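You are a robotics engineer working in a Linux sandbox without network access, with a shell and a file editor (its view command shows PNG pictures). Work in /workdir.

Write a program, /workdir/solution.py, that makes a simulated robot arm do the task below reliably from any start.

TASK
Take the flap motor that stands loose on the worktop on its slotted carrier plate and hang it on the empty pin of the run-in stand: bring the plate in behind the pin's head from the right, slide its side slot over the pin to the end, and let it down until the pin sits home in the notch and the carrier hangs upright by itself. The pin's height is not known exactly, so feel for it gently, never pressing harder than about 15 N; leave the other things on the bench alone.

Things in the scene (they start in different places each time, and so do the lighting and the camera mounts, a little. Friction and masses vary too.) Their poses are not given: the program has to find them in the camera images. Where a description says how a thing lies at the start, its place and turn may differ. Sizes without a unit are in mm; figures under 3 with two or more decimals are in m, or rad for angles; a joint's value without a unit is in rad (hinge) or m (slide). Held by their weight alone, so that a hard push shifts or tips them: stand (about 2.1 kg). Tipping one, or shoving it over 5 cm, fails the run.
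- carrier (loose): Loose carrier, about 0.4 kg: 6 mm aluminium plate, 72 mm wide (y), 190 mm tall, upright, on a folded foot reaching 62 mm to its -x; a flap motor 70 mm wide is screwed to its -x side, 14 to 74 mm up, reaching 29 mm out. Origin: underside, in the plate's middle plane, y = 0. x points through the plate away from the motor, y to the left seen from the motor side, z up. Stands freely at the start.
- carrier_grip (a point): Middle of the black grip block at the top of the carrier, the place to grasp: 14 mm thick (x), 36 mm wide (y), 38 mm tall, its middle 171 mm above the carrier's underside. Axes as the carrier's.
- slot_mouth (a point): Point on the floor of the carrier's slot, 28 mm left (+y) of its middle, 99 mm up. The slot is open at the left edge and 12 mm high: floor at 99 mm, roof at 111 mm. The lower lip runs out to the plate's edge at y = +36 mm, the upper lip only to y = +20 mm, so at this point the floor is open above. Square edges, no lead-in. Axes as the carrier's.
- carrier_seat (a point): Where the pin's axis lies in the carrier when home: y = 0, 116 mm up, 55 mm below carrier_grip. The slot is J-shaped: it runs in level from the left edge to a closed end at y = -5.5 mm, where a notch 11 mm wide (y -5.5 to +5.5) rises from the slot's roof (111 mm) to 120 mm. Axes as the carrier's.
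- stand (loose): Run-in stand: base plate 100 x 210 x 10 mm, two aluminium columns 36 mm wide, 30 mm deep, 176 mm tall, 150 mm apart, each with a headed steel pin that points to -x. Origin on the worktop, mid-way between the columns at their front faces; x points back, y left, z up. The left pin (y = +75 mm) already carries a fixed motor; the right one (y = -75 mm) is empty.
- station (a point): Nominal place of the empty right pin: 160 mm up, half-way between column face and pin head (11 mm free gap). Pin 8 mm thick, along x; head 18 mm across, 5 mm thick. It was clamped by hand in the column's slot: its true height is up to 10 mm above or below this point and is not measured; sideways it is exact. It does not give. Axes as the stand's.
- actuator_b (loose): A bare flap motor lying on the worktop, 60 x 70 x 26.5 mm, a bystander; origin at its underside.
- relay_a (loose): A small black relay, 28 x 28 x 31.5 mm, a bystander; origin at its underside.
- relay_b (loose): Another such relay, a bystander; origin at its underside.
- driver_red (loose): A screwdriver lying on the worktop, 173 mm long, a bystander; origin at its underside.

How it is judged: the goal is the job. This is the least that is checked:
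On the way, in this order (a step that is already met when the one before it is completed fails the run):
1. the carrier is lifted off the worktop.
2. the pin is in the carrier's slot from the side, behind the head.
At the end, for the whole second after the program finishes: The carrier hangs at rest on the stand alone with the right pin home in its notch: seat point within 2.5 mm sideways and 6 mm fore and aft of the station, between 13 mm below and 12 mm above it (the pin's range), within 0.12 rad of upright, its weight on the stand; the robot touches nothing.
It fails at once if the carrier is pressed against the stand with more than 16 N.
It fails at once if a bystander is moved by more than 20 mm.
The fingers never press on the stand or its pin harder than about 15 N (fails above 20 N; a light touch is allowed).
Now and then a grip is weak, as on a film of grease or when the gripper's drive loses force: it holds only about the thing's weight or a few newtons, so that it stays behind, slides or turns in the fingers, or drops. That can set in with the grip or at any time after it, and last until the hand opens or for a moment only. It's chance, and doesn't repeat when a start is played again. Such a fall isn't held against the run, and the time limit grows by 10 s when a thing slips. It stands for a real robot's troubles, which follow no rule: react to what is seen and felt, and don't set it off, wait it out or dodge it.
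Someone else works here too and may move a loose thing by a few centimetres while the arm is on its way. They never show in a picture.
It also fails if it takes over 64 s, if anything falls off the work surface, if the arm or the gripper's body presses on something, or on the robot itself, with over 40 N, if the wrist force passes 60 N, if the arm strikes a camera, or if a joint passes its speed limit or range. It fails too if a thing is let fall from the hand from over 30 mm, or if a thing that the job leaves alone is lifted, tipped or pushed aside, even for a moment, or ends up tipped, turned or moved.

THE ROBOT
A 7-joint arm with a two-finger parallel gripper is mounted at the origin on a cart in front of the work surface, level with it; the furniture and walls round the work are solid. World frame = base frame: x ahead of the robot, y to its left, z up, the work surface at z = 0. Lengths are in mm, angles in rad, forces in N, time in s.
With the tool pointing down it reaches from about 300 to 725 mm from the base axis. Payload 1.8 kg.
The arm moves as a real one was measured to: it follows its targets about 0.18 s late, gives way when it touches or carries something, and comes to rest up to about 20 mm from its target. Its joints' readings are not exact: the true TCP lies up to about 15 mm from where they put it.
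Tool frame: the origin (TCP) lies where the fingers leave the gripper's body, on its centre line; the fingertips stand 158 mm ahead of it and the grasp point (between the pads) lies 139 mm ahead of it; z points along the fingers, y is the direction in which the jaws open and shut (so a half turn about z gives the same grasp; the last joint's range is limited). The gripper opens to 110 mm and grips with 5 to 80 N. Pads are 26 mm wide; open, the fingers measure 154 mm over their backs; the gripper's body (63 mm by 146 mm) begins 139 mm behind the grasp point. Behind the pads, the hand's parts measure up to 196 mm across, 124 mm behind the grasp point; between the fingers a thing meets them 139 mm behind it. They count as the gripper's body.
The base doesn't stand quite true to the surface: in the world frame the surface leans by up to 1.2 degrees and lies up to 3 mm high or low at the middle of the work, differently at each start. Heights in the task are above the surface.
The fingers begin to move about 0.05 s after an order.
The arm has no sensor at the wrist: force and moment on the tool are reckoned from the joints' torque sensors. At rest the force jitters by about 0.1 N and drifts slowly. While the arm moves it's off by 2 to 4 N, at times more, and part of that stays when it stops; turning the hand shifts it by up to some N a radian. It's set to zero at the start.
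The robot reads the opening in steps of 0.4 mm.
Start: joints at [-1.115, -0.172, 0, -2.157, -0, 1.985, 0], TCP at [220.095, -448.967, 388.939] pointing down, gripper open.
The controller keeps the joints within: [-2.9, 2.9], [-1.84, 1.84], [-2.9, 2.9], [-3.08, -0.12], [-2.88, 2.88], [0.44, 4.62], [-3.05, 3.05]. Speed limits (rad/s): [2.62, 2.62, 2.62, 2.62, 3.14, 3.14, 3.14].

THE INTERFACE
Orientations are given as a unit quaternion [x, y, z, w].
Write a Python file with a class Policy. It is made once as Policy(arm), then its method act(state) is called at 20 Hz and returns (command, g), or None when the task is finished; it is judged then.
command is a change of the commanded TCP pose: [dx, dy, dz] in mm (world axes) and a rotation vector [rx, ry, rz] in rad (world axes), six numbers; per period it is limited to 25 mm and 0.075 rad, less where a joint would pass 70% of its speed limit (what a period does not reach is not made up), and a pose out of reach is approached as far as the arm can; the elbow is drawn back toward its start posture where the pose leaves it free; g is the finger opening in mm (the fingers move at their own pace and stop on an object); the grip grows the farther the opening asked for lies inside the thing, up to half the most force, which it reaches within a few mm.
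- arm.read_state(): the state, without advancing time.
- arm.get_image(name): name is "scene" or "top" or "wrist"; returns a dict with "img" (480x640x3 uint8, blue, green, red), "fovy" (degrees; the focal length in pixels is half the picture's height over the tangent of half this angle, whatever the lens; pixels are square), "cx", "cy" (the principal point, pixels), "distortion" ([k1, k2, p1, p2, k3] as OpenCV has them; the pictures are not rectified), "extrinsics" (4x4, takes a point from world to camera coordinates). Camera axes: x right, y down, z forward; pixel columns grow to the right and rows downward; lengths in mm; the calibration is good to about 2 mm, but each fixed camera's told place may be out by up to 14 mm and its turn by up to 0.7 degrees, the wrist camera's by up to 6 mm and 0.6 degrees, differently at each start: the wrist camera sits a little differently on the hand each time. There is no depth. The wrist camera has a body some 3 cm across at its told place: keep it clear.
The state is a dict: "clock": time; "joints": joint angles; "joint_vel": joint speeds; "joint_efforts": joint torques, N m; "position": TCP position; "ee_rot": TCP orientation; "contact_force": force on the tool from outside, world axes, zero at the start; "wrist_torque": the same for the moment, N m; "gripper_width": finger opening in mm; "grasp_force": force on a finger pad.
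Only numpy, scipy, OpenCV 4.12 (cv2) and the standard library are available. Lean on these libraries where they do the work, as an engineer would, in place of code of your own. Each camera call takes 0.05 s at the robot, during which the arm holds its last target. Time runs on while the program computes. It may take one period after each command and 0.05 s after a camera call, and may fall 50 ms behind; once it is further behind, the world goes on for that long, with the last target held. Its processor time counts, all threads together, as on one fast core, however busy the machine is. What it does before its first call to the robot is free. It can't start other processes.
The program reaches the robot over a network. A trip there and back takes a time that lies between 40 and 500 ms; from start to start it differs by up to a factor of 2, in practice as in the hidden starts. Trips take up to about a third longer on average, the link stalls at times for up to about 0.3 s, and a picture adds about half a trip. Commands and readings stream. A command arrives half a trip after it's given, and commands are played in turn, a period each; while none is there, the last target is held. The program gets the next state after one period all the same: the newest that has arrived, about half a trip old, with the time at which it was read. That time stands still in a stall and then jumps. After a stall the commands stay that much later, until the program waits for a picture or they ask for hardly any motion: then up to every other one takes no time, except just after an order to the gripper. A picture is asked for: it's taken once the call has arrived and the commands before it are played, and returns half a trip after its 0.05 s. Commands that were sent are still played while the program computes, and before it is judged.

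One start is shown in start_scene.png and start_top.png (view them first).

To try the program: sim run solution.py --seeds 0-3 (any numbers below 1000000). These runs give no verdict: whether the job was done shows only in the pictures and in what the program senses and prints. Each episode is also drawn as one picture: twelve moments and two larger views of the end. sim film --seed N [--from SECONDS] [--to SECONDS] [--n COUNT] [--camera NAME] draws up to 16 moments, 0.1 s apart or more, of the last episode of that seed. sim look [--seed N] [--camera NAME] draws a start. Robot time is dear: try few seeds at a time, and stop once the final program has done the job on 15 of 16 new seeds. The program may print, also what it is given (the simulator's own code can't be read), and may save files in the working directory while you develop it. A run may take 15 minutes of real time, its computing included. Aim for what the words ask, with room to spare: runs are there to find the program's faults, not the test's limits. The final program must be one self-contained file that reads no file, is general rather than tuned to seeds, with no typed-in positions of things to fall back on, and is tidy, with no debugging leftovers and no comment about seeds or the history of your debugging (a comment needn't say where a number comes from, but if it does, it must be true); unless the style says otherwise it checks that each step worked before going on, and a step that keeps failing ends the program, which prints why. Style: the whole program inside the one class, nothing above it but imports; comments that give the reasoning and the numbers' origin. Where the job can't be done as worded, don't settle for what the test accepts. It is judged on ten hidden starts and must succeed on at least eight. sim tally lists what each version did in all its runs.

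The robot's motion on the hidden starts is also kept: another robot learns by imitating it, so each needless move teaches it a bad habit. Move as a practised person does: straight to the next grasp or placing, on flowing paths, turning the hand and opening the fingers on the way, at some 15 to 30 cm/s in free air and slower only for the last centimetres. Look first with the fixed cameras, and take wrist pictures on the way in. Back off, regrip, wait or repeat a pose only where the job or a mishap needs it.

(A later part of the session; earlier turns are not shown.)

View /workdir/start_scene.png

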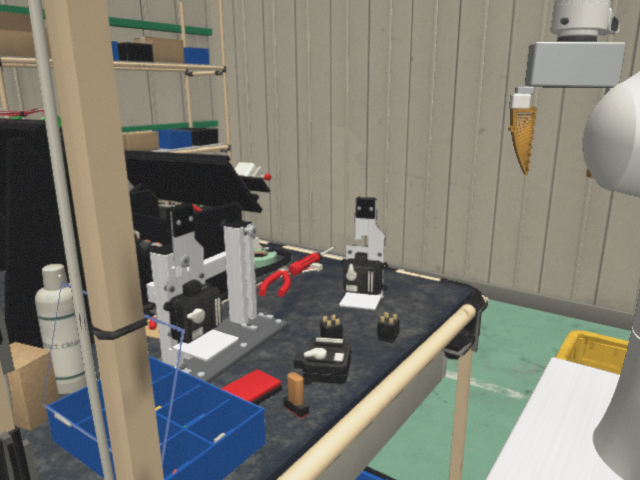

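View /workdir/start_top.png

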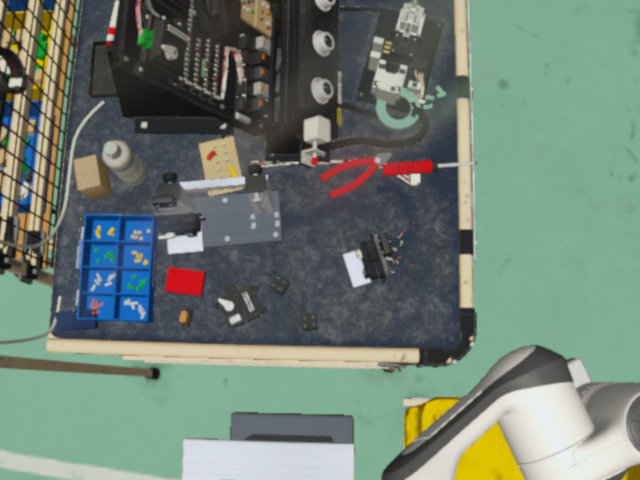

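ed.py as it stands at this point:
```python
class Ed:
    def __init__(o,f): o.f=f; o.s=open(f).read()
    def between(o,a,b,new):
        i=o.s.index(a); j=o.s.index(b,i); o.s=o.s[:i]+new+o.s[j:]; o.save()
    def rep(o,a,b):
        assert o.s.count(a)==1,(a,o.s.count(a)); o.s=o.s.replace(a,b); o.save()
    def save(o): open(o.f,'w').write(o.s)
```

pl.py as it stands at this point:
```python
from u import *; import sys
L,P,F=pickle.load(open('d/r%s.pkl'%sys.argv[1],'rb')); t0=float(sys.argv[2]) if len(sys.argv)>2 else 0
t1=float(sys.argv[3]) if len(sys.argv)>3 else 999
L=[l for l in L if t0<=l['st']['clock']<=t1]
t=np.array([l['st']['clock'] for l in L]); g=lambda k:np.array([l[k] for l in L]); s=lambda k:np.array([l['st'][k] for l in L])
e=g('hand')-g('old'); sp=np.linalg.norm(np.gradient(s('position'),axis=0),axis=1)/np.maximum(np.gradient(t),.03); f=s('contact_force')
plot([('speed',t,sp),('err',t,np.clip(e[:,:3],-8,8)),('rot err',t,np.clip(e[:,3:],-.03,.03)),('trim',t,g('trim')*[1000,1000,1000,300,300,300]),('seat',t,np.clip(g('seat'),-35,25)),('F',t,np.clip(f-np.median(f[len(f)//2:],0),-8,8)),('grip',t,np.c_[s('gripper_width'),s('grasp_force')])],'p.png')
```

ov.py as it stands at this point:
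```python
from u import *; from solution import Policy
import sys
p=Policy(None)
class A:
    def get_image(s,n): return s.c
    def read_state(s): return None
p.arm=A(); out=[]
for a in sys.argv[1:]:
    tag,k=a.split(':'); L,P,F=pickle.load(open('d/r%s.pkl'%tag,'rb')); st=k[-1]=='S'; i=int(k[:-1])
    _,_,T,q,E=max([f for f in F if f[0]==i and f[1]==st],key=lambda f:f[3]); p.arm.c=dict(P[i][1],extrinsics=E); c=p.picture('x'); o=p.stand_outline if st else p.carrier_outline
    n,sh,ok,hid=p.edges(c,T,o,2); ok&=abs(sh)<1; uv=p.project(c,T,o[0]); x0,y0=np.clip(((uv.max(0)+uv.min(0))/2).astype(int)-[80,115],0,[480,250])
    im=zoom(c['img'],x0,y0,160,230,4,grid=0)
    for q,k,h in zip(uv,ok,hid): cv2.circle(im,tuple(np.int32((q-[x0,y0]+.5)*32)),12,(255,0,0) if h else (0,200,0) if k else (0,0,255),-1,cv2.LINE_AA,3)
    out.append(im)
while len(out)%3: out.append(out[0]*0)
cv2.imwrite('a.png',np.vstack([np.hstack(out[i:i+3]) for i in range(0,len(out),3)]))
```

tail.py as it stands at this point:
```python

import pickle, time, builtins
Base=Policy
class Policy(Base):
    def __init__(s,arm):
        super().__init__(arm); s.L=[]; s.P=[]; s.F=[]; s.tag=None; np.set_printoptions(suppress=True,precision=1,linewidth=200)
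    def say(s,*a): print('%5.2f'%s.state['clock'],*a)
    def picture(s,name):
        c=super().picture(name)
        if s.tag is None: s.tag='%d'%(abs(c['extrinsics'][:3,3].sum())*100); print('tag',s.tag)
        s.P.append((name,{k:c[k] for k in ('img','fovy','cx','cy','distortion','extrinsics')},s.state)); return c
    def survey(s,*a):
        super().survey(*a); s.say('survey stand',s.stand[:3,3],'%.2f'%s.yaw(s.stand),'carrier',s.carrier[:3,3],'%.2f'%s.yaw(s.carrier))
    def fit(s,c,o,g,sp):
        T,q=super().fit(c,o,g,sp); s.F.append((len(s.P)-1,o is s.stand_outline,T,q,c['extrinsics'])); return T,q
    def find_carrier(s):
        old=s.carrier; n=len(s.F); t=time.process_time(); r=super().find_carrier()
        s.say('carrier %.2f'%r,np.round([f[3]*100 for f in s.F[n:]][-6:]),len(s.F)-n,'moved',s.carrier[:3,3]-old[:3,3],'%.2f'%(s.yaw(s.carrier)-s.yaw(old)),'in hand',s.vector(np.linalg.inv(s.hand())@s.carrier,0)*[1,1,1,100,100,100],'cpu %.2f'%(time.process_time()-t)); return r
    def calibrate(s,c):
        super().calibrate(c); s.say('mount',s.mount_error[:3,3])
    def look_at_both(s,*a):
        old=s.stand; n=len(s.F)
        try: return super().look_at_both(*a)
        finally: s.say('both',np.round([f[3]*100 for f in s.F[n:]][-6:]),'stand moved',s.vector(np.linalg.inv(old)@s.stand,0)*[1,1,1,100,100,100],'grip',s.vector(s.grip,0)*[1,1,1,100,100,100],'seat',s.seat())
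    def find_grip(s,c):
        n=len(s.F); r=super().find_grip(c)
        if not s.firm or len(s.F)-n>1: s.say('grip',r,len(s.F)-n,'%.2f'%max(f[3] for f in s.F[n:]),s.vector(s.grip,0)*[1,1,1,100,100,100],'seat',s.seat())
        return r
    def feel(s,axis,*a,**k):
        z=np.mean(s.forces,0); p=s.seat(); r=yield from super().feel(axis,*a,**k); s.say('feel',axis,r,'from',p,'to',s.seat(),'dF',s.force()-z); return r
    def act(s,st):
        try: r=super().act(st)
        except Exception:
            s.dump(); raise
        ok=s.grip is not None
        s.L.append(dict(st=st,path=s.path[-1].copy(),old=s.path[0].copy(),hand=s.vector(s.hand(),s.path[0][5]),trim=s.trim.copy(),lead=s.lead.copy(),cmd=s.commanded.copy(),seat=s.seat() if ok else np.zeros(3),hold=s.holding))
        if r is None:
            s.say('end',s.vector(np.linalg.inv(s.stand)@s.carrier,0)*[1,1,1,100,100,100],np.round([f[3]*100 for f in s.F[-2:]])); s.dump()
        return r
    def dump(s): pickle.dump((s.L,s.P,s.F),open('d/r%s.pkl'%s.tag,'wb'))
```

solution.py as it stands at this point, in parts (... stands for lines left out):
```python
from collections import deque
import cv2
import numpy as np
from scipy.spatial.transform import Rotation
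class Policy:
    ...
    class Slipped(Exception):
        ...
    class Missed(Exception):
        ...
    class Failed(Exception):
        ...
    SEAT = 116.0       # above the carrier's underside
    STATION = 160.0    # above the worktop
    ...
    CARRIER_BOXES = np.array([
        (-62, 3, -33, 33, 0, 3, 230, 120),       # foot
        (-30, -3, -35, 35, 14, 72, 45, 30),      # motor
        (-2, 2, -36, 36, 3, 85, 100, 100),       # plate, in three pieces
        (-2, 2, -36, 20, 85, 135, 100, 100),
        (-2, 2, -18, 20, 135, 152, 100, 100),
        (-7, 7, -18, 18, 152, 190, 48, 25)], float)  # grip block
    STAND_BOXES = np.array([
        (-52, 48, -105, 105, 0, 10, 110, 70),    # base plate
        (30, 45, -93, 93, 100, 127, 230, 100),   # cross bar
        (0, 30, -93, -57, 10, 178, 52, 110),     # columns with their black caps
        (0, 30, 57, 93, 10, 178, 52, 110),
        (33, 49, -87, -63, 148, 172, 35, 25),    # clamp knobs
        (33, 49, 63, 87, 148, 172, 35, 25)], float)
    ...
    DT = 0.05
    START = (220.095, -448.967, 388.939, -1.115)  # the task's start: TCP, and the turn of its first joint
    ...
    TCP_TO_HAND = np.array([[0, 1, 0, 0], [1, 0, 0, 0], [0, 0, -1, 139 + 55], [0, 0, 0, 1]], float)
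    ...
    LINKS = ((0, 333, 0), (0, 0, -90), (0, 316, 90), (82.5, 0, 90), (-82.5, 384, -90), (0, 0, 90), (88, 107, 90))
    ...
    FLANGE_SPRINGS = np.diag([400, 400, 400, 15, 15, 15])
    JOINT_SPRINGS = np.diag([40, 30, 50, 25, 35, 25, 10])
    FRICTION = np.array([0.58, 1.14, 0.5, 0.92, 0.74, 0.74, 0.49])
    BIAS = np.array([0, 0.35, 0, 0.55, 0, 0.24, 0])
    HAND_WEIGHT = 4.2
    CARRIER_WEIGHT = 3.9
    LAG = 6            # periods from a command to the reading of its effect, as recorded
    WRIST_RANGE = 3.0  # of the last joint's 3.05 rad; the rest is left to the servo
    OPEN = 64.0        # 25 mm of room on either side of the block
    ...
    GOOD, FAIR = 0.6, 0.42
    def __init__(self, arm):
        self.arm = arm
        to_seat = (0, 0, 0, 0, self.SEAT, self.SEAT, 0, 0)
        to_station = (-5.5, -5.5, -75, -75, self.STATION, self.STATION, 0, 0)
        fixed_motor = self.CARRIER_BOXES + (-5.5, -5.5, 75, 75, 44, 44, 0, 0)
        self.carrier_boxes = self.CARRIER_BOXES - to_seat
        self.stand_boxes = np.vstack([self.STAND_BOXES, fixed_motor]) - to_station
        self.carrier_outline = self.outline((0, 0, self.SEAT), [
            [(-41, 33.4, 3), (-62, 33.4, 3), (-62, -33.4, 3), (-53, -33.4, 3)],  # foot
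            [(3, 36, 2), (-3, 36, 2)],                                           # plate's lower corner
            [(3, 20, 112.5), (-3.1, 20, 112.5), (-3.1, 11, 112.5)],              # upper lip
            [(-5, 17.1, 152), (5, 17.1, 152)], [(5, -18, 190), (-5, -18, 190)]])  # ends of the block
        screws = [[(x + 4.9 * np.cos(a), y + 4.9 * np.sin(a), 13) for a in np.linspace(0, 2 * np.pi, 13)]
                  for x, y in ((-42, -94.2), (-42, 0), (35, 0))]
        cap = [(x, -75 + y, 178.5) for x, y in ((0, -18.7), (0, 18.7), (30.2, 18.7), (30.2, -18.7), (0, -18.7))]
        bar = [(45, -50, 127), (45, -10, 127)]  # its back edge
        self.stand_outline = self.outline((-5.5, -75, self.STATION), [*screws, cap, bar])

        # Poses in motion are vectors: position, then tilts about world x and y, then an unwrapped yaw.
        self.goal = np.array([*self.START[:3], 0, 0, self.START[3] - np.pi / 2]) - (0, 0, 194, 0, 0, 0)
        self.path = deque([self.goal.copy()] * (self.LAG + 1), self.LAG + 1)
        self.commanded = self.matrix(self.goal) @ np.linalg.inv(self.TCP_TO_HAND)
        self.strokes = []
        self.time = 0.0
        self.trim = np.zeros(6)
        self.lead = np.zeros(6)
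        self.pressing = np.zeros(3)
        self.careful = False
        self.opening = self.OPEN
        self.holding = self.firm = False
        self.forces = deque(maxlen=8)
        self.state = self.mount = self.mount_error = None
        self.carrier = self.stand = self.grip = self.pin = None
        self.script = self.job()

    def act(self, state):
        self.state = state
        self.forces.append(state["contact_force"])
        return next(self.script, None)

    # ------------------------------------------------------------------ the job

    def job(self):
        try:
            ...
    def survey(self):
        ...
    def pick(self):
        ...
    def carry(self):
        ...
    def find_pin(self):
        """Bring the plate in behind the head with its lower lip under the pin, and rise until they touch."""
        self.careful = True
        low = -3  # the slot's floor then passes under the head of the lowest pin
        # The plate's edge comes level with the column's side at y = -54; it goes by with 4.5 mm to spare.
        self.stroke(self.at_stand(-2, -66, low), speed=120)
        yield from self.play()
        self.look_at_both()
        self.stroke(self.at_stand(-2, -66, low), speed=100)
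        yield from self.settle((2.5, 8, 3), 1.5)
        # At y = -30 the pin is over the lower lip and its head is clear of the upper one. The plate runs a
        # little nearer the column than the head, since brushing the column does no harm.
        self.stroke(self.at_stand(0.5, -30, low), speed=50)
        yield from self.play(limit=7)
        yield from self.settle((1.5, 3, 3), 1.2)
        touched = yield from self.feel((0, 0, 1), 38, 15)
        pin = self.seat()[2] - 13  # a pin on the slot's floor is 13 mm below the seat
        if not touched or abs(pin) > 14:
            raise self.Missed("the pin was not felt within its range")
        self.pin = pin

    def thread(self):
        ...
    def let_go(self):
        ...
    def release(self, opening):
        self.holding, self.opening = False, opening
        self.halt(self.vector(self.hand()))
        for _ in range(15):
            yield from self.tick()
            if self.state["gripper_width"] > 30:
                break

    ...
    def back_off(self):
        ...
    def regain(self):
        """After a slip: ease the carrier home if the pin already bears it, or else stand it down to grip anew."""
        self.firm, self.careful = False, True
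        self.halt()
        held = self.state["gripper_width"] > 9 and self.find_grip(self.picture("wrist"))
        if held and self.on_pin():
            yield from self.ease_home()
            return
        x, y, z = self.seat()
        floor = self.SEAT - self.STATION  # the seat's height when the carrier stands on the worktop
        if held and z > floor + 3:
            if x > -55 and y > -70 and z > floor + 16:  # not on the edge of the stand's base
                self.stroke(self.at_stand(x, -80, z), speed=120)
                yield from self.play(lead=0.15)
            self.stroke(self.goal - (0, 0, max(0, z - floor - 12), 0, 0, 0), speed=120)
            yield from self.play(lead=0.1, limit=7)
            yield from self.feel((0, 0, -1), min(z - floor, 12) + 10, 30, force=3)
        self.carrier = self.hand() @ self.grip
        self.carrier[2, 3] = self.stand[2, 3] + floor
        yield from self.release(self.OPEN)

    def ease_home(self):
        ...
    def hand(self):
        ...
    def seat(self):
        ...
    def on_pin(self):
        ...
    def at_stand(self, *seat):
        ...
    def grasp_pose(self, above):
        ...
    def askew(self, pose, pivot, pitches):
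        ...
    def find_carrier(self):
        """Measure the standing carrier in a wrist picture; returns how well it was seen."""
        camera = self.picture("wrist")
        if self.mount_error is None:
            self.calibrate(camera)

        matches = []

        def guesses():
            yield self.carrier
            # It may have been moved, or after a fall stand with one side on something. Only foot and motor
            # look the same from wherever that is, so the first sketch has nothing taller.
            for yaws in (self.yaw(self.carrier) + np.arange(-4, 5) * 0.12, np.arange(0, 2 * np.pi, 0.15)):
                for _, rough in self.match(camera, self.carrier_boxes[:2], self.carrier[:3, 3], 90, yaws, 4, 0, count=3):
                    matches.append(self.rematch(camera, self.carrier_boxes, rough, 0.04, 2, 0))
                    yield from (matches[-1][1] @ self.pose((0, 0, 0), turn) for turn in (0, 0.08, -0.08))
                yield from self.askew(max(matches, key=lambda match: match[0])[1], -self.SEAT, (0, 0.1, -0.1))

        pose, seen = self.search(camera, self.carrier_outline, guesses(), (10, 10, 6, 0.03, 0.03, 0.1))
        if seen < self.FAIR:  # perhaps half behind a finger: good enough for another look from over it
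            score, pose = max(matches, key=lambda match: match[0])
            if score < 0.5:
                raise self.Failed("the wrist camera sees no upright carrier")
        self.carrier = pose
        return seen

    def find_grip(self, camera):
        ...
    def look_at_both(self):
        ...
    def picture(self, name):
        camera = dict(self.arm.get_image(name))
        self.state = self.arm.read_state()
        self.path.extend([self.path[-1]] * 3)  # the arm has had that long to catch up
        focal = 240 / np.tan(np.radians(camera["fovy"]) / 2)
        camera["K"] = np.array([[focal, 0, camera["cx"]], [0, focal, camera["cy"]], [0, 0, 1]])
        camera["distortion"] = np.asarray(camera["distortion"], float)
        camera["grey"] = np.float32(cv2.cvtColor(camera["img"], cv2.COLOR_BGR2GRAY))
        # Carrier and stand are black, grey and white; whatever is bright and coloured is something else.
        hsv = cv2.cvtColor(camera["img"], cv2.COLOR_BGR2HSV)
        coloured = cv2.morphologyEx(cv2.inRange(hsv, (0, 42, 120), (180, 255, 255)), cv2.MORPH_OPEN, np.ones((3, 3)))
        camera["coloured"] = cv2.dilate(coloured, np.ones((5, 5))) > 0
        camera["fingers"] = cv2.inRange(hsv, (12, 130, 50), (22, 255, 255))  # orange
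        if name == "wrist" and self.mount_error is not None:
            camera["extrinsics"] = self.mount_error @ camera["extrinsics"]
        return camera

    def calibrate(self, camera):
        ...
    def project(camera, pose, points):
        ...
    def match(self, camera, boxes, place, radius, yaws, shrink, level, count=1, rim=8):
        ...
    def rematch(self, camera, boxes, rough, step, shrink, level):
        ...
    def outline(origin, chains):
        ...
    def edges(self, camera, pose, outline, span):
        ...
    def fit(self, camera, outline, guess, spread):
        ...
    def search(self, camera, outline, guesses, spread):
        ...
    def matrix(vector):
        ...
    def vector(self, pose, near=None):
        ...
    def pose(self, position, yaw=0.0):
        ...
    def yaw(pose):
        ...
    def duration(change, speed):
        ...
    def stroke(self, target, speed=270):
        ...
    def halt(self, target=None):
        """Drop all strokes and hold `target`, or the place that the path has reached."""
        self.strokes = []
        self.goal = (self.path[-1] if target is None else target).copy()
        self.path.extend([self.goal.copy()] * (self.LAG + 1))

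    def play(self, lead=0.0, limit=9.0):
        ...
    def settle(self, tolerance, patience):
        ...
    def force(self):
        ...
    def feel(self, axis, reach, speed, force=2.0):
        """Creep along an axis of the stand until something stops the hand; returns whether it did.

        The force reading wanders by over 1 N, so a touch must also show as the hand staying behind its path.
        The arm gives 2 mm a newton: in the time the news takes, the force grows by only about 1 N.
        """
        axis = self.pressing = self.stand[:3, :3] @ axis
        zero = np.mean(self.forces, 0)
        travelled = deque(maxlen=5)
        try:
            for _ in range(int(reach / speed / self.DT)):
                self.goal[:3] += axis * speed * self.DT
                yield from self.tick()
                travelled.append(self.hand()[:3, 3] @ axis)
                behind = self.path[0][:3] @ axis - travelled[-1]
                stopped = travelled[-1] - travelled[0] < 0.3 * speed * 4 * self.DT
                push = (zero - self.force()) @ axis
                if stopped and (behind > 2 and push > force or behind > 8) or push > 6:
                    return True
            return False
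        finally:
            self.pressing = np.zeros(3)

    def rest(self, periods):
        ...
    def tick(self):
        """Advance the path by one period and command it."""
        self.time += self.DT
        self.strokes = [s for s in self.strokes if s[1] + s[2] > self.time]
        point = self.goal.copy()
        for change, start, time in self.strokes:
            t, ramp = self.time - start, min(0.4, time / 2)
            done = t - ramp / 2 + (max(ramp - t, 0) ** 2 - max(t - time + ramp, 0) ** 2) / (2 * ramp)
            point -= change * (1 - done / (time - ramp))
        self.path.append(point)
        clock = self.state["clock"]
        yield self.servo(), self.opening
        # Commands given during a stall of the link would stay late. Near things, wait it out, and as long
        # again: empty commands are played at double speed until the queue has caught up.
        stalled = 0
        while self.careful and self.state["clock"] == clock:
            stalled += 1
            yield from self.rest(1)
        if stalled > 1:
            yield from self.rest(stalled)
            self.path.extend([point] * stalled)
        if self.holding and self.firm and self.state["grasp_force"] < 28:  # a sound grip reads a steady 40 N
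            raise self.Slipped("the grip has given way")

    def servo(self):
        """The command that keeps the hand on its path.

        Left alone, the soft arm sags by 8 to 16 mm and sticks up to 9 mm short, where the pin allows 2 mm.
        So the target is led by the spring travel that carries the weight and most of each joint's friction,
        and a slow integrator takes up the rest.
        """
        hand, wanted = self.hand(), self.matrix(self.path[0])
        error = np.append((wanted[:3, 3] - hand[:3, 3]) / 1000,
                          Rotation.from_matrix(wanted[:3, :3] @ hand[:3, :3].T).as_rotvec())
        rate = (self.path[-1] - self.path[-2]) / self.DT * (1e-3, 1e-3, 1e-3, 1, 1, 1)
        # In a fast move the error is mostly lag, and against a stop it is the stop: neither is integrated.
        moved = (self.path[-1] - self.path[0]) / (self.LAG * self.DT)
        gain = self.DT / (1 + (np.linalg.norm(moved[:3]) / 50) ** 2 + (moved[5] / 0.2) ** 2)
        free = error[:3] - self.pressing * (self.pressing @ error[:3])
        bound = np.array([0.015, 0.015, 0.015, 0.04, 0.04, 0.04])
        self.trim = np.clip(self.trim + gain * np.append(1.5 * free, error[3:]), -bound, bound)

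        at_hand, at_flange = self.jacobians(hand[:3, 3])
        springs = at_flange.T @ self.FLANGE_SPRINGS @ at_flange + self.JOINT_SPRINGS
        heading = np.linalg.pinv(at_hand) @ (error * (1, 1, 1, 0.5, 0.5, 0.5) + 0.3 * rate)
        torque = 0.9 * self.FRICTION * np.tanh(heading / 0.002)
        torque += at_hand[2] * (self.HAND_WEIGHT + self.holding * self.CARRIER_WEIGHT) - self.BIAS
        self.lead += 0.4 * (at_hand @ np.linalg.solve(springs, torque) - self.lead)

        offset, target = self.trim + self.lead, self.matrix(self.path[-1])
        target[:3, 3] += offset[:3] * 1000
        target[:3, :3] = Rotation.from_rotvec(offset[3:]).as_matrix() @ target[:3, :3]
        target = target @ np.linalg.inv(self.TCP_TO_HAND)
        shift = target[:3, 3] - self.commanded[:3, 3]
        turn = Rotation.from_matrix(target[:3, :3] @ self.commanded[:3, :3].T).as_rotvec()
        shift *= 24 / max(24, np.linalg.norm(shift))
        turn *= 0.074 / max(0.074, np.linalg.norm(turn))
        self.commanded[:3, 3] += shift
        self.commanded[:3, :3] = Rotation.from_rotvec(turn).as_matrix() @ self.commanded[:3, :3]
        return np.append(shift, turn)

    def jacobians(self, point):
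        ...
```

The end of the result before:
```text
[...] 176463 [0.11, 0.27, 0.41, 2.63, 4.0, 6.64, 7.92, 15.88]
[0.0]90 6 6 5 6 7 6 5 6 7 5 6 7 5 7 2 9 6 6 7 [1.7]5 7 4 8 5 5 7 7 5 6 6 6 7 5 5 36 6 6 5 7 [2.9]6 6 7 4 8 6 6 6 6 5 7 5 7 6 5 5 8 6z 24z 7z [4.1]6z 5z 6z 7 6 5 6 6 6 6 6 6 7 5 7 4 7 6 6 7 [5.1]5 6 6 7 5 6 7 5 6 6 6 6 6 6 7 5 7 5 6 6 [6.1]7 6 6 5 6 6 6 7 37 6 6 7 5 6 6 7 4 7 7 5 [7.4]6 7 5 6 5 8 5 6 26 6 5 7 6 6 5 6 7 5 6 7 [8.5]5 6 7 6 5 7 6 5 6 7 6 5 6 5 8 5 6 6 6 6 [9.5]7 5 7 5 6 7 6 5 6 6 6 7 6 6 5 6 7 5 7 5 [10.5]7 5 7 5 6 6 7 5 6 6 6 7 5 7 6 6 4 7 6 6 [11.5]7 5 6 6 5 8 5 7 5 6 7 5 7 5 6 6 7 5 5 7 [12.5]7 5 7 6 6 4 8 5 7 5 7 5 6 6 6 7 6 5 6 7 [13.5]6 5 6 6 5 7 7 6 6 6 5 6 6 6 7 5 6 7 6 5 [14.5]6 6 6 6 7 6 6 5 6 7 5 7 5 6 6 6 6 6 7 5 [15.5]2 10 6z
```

```bash
cd /workdir; python3 - <<'E'
from ed import Ed
e=Ed('solution.py')
e.rep("deque([self.goal.copy()] * (self.LAG + 1), self.LAG + 1)","deque([self.goal.copy()] * 10, 10)  # the last half second")
e.rep("        self.pressing = np.zeros(3)\n        self.careful","        self.backlog = 0.0\n        self.careful")
e.rep('''    def act(self, state):
''','''    def act(self, state):
        if self.state and state["clock"] - self.state["clock"] < self.DT / 2:
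            self.backlog += 1  # the link has stalled: commands will be played a period later from now on
''')
e.rep("        self.path.extend([self.path[-1]] * 3)  # the arm has had that long to catch up\n","        self.backlog = 0.0\n        self.path.extend([self.path[-1]] * 3)  # the arm has had that long to catch up\n")
e.rep("self.path.extend([self.goal.copy()] * (self.LAG + 1))","self.path.extend([self.goal.copy()] * len(self.path))")
e.between("        axis = self.pressing =","    def tick",'''        axis = self.stand[:3, :3] @ axis
        zero = np.mean(self.forces, 0)
        along = deque(maxlen=5)
        for _ in range(int(reach / speed / self.DT)):
            self.goal[:3] += axis * speed * self.DT
            yield from self.tick()
            along.append(self.hand()[:3, 3] @ axis)
            behind = self.path[-1 - self.LAG][:3] @ axis - along[-1]
            stopped = along[-1] - along[0] < 0.3 * speed * 4 * self.DT
            push = (zero - self.force()) @ axis
            if stopped and (behind > 2 and push > force or behind > 8) or push > 6:
                return True
        return False

    def rest(self, periods):
        for _ in range(periods):
            self.backlog = max(0.0, self.backlog - 0.5)  # late empty commands are played at double speed
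            yield np.zeros(6), self.opening

''')
e.between('''        clock = self.state["clock"]
''','''        if self.holding and self.firm''','''        yield self.servo(), self.opening
        if self.careful and self.backlog >= 2:  # near things, late commands would mean pressing on too long
            for _ in range(40):
                if self.backlog:
                    yield from self.rest(1)
            self.path.extend([point] * self.LAG)
''')
e.rep("hand, wanted = self.hand(), self.matrix(self.path[0])","hand, wanted = self.hand(), self.matrix(self.path[-1 - self.LAG])")
e.between("        # In a fast move the error is mostly lag","        at_hand, at_flange =",'''        # Along the path the error is lag, or a stop that is being felt for: only the rest is integrated.
        moved = self.path[-1] - self.path[0]
        way = moved[:3] / max(np.linalg.norm(moved[:3]), 1.0)
        drift = np.append(1.5 * (error[:3] - way * (way @ error[:3])), error[3:] * (1, 1, abs(moved[5]) < 0.02))
        calm = 1 / (1 + (np.linalg.norm(moved[:3]) / 25) ** 2 + (moved[5] / 0.1) ** 2)
        bound = np.array([0.015, 0.015, 0.015, 0.04, 0.04, 0.04])
        self.trim = np.clip(self.trim + calm * drift * self.DT, -bound, bound)

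''')
e.rep("it goes by with 4.5 mm to spare.","it goes by with 5 mm to spare.")
e.s=e.s.replace("self.at_stand(-2, -66, low)","self.at_stand(-4, -66, low)").replace("self.settle((2.5, 8, 3), 1.5)","self.settle((3, 8, 4), 1.5)").replace("0.5, -30,","0.5, -31,").replace("At y = -30 the","At y = -31 the").replace("end - 1.2","end - 1")
e.rep('''self.state["gripper_width"] > 30''','''self.state["gripper_width"] > 20''')
e.rep("if held and z > floor + 3:","if held and z > floor + 6:")
e.rep('''        if self.mount_error is None:
            self.calibrate(camera)

''','''        first = self.mount_error is None
        if first:
            self.calibrate(camera)
''')
e.rep('''        self.carrier = pose
        return seen
''','''        if first:
            # The fixed cameras' error is the same for the stand. But the shift may as well be someone's doing,
            # so sideways only half of it is passed on.
            self.stand[:3, 3] += (pose[:3, 3] - self.carrier[:3, 3]) * (0.5, 0.5, 1)
        self.carrier = pose
        return seen
''')
e=Ed('tail.py')
e.s=e.s.replace("s.path[0]","s.path[-7]")
e.rep("        ok=s.grip is not None\n","""        ok=s.grip is not None
        if EMU and r is not None:
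            x,y,z=s.seat() if ok else (0,0,0); pin=s.pin
            if s.emu is None and s.holding and eval(EMU[0]): s.emu=st['clock']; s.say('EMULATE',EMU,s.seat())
            if s.emu and (r[1]>20 or st['clock']>s.emu+EMU[2]): s.emu=0
            if s.emu: r=(r[0],EMU[1])
""")
e.rep("s.tag=None;","s.tag=None; s.emu=None;")
E
cat > run.sh <<'E'
(cat solution.py; echo "EMU=${2:-None}"; cat tail.py) > dev.py; sim run dev.py --seeds $1 | grep -v "^1 run"
E
sh run.sh 12 "('z>5 and y>-110',13.7,99)"; sh run.sh 13 "('y>-40 and z<0',13.7,99)"; sh run.sh 14 "('pin is not None and y>-16',13.7,99)"
```

```text
seed 12: ran (21.0 s, 0.27 s of it while the program computed)
  peaks (forces smoothed over 0.04 s; joint_speed as a share of its limit): {'wrist_N': 8.0, 'joint_speed': 0.4}
  printed:
    tag 177025
     0.50 survey stand [537.  -47.2 160. ] -0.06 carrier [ 472.8 -257.2  116. ] 0.38
     3.77 mount [-0.2  0.9 -5.2]
     3.77 carrier 0.76 [17. 76.] 2 moved [ -1.  -23.4   1.9] 0.01 in hand [-12.1 -22.6 -70.5  -3.4   1.4   2.9] cpu 0.05
     5.16 carrier 0.94 [94.] 1 moved [0.9 2.6 1.2] 0.00 in hand [ 2.5  0.7  0.4 -0.7 -0.8 -0.3] cpu 0.00
     6.91 EMULATE ('z>5 and y>-110', 13.7, 99) [ -44.1 -107.9   11.6]
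     7.20 both [ 60.   2.  84. 100.] stand moved [ 3.5 -8.4 -4.4 -2.4 -1.  -2.2] grip [ 0.3  0.7 -1.1 -0.3  0.1 -0. ] seat [-48.6 -71.   14.3]
    Slipped: the grip has given way
     7.41 grip True 1 0.93 [ 0.3  0.4 -1.  -0.9  0.1  0.2] seat [-50.3 -72.7  14.1]
     8.82 feel (0, 0, -1) False from [-50.6 -72.7 -10.8] to [-50.6 -73.3 -42.2] dF [-0.4  2.2  2.9]
     9.21 carrier 0.94 [94.] 1 moved [-2.7  2.5  2.6] -0.01 in hand [-4.1  2.1 -0.8 -3.  -0.4 -0.1] cpu 0.01
    10.00 carrier 0.94 [94.] 1 moved [ 0.2 -0.2 -0.3] -0.00 in hand [ 0.8 -2.  -4.9 -0.1 -0.4 -0.3] cpu 0.01
    11.49 both [ 83. 100.] stand moved [ 0.2  0.3 -0.1  0.1 -0.  -0.1] grip [-0.  -1.7 -4.7  0.   0.7 -0.1] seat [-49.9 -82.7  14.8]
    12.53 both [ 93. 100.] stand moved [ 0.   0.4  0.6 -0.   0.   0.2] grip [-0.  -1.6 -4.6  0.   0.7 -0. ] seat [ -6.8 -64.9  -6. ]
    14.93 feel (0, 0, 1) True from [  0.8 -33.2  -1.6] to [ -0.5 -30.1   9.1] dF [ 1.6 -0.6 -2.1]
    17.18 feel (0, 1, 0) True from [  0.3 -11.5   6.4] to [-0.1  2.2  7.1] dF [ 1.9 -2.3  0.5]
    18.39 feel (0, 0, -1) True from [-0.1  2.2  7.1] to [ 0.9  1.1 -4. ] dF [-2.1  2.2  3.8]
    The carrier hangs on the pin.
    19.65 end [ 1.8 -1.3 -3.8 -0.3 -1.8 -0.1] [100.  94.]
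seed 12 drawn, picture: /workdir/pics/film_42_12.png
seed 13: ran (29.75 s, 0.57 s of it while the program computed)
  peaks (forces smoothed over 0.04 s; joint_speed as a share of its limit): {'wrist_N': 9.57, 'joint_speed': 0.42}; upsets: ['carrier was moved 32 mm at 1.7 s']
  printed:
    tag 180940
     0.56 survey stand [554.8  17.9 160. ] -0.09 carrier [ 412.8 -216.6  116. ] 2.66
     2.55 mount [ 4.2  2.1 -3.7]
     2.55 carrier 0.53 [12. 29.  0.  6. 18.  0.] 61 moved [-38.  -48.5   0.4] 0.01 in hand [  9.2  60.8 -74.2   0.7  -0.3  -1.1] cpu 0.30
     3.86 carrier 0.94 [94.] 1 moved [-0.  -0.  -0.1] -0.00 in hand [  1.   -5.5 -74.3  -0.1  -0.5   0.3] cpu 0.00
     5.17 carrier 0.88 [88.] 1 moved [ 1.4  2.3 -1. ] 0.00 in hand [ 0.1 -0.3 -1.7  0.6  0.7  0. ] cpu 0.00
     9.39 both [88. 87.] stand moved [ 6.   0.8 -2.2 -0.1  0.3 -1.2] grip [ 0.1  0.6 -1.6  0.6  0.2  0.1] seat [-53.1 -80.6   9.6]
    10.50 both [81. 87.] stand moved [-0.1  0.  -0.6 -0.1  0.1  0.1] grip [ 0.1  0.7 -1.6  0.6  0.2  0.1] seat [ -5.8 -64.6  -4.3]
    11.56 EMULATE ('y>-40 and z<0', 13.7, 99) [ -1.2 -39.   -2.1]
    Slipped: the grip has given way
    12.17 grip True 1 0.88 [ 0.3  0.6 -1.7  0.6  0.   0.2] seat [  0.8 -29.1  -2.5]
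    14.52 feel (0, 0, -1) False from [ -0.6 -81.2  -8.6] to [  0.3 -79.  -41.8] dF [ 1.6  1.9 -2.3]
    14.98 carrier 0.82 [82.] 1 moved [0.5 0.4 1.7] 0.01 in hand [-1.   0.9 -2.7  0.   0.2  0.7] cpu 0.01
    16.68 both [98. 87.] stand moved [ 0.1 -0.3  0.2  0.  -0.1 -0.1] grip [ 0.3  0.7 -4.1 -0.1 -0.3  0.4] seat [-46.5 -80.8  11.3]
    17.78 both [85. 87.] stand moved [-0.2  0.2 -0.1 -0.1  0.   0.1] grip [ 0.5  0.9 -8.  -0.2 -0.4  0.5] seat [ -4.4 -67.5  -9.4]
    22.23 feel (0, 0, 1) True from [ -0.1 -33.3  -3. ] to [ -0.2 -31.3  21.6] dF [ 1.8 -0.4 -2.9]
    25.32 feel (0, 1, 0) True from [ -0.1 -12.6  19. ] to [-1.1  2.2 19. ] dF [-0.8 -2.  -0.5]
    26.57 feel (0, 0, -1) True from [-1.1  2.2 19. ] to [ 3.2 -0.8  8.1] dF [-0.2  1.9  5.3]
    The carrier hangs on the pin.
    28.40 end [ 4.  -2.   7.8 -0.2 -0.6 -0.1] [87. 82.]
seed 13 drawn, picture: /workdir/pics/film_43_13.png
seed 14: ran (17.1 s, 0.28 s of it while the program computed)
  peaks (forces smoothed over 0.04 s; joint_speed as a share of its limit): {'wrist_N': 8.59, 'joint_speed': 0.29}
  printed:
    tag 176502
     0.58 survey stand [569.6  -9.6 160. ] 0.12 carrier [ 534.3 -179.8  116. ] -0.36
     3.19 mount [ 1.7  4.5 -2.2]
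     3.19 carrier 0.88 [ 0. 88.] 2 moved [  0.2 -28.9  -2. ] -0.05 in hand [ 11.5 -30.9 -74.4  -2.2  -0.8  -3.1] cpu 0.05
     4.71 carrier 0.88 [88.] 1 moved [0.5 2.2 0.9] 0.00 in hand [ 0.   1.4 -0.2  0.2 -0.5  0.3] cpu 0.01
     6.58 both [ 0.  5. 87. 80.] stand moved [  5.1 -13.1  -3.   -2.2  -0.2  -1.9] grip [ 0.1  3.1 -0.   0.2  1.   0.5] seat [-51.9 -63.1  13.3]
     7.62 both [88. 87.] stand moved [ 0.2  0.5  0.7 -0.1  0.   0.1] grip [0.1 3.1 0.2 0.1 1.  0.7] seat [ -8.2 -64.7  -4.9]
    10.88 feel (0, 0, 1) True from [  1.6 -32.8  -1.8] to [ -0.3 -31.2  19. ] dF [-0.1 -0.7 -2.8]
    11.97 EMULATE ('pin is not None and y>-16', 13.7, 99) [  0.8 -15.1  15.6]
    Slipped: the grip has given way
    12.41 grip True 1 0.90 [ 0.6  3.   0.1 -0.1  0.5  0.5] seat [ 0.3 -5.9 17.1]
    13.38 grip True 1 0.88 [ 0.4  1.9 -0.3 -2.1  0.6  0.5] seat [ 0.8  0.9 16.9]
    14.52 grip True 1 0.81 [ 0.2  2.3 -0.3 -1.4  0.9  0.4] seat [-0.9  1.2  5.2]
    The carrier hangs on the pin.
    15.75 end [-0.8 -0.3  6.  -0.2 -3.9  0.1] [81. 88.]
seed 14 drawn, picture: /workdir/pics/film_44_14.png
```

```bash
cd /workdir; cat > endfit.py <<'E'
exec(open('stress.py').read().split('def one')[0])
import os
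for f in sorted(glob.glob('d/r*.pkl'),key=os.path.getmtime)[-int(sys.argv[1]):]:
    L,P,F=pickle.load(open(f,'rb')); S=[x for x in F if x[1]]
    if not S or F[-1][1]: continue
    i=S[-1][0]; S=max([x for x in S if x[0]==i],key=lambda x:x[3])[2]; i,_,C,q,E=F[-1]; p.arm.c=dict(P[i][1],extrinsics=E); c=p.picture('x')
    S2,q=p.fit(c,p.stand_outline,S,(3,3,2,.01,.01,.02)); print(f,'%.2f'%q,'drift',p.vector(np.linalg.inv(S)@S2,0)*[1,1,1,100,100,100],'hung',p.vector(np.linalg.inv(S2)@C,0)*[1,1,1,100,100,100])
E
python3 endfit.py 10; python3 pl.py 180940 14; python3 ov.py 180940:10c 180940:11c 180940:12S
```

View /workdir/p.png

```text
d/r176463.pkl 0.66 drift [ 0.75 -1.72 -0.06 -0.04 -0.18 -0.25] hung [ 1.34  0.89 -1.17 -0.08 -1.55  0.09]
d/r185390.pkl 0.60 drift [ 0.7  -2.07 -0.77 -0.12 -0.03 -0.28] hung [ 0.91  1.37  5.85 -0.64 -1.92  0.07]
d/r177005.pkl 0.59 drift [ 0.75 -1.5  -0.58 -0.11 -0.07 -0.19] hung [ 0.31  1.15  7.47 -0.4  -2.44  0.04]
d/r182856.pkl 0.64 drift [ 0.95 -2.27  0.08 -0.09 -0.15 -0.16] hung [ 0.55  0.4  10.35  0.39 -2.08 -0.03]
d/r172033.pkl 0.57 drift [ 1.9  -2.16 -0.66 -0.1   0.06 -0.3 ] hung [ 1.98  1.66 -0.65 -0.71 -1.04 -0.02]
d/r173647.pkl 0.65 drift [ 0.67 -1.09  1.14  0.01 -0.32 -0.31] hung [ 1.54  0.71 -5.34 -0.28 -1.34 -0.11]
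d/r177025.pkl 0.65 drift [ 0.46 -1.44  0.55 -0.28 -0.09 -0.43] hung [ 1.34  0.16 -4.39 -0.05 -1.71  0.28]
d/r180940.pkl 0.58 drift [ 1.42 -1.34 -0.42 -0.33 -0.13 -0.23] hung [ 2.63 -0.68  8.26  0.12 -0.45  0.15]
d/r176502.pkl 0.60 drift [ 0.16 -1.8  -0.17 -0.19 -0.13 -0.14] hung [-0.98  1.49  6.19  0.03 -3.77  0.29]
Traceback (most recent call last):
  File "/workdir/ov.py", line 10, in <module>
    _,_,T,q,E=max([f for f in F if f[0]==i and f[1]==st],key=lambda f:f[3]); p.arm.c=dict(P[i][1],extrinsics=E); c=p.picture('x'); o=p.stand_outline if st else p.carrier_outline
              ~~~^^^^^^^^^^^^^^^^^^^^^^^^^^^^^^^^^^^^^^^^^^^^^^^^^^^^^^^^^^
ValueError: max() iterable argument is empty
```

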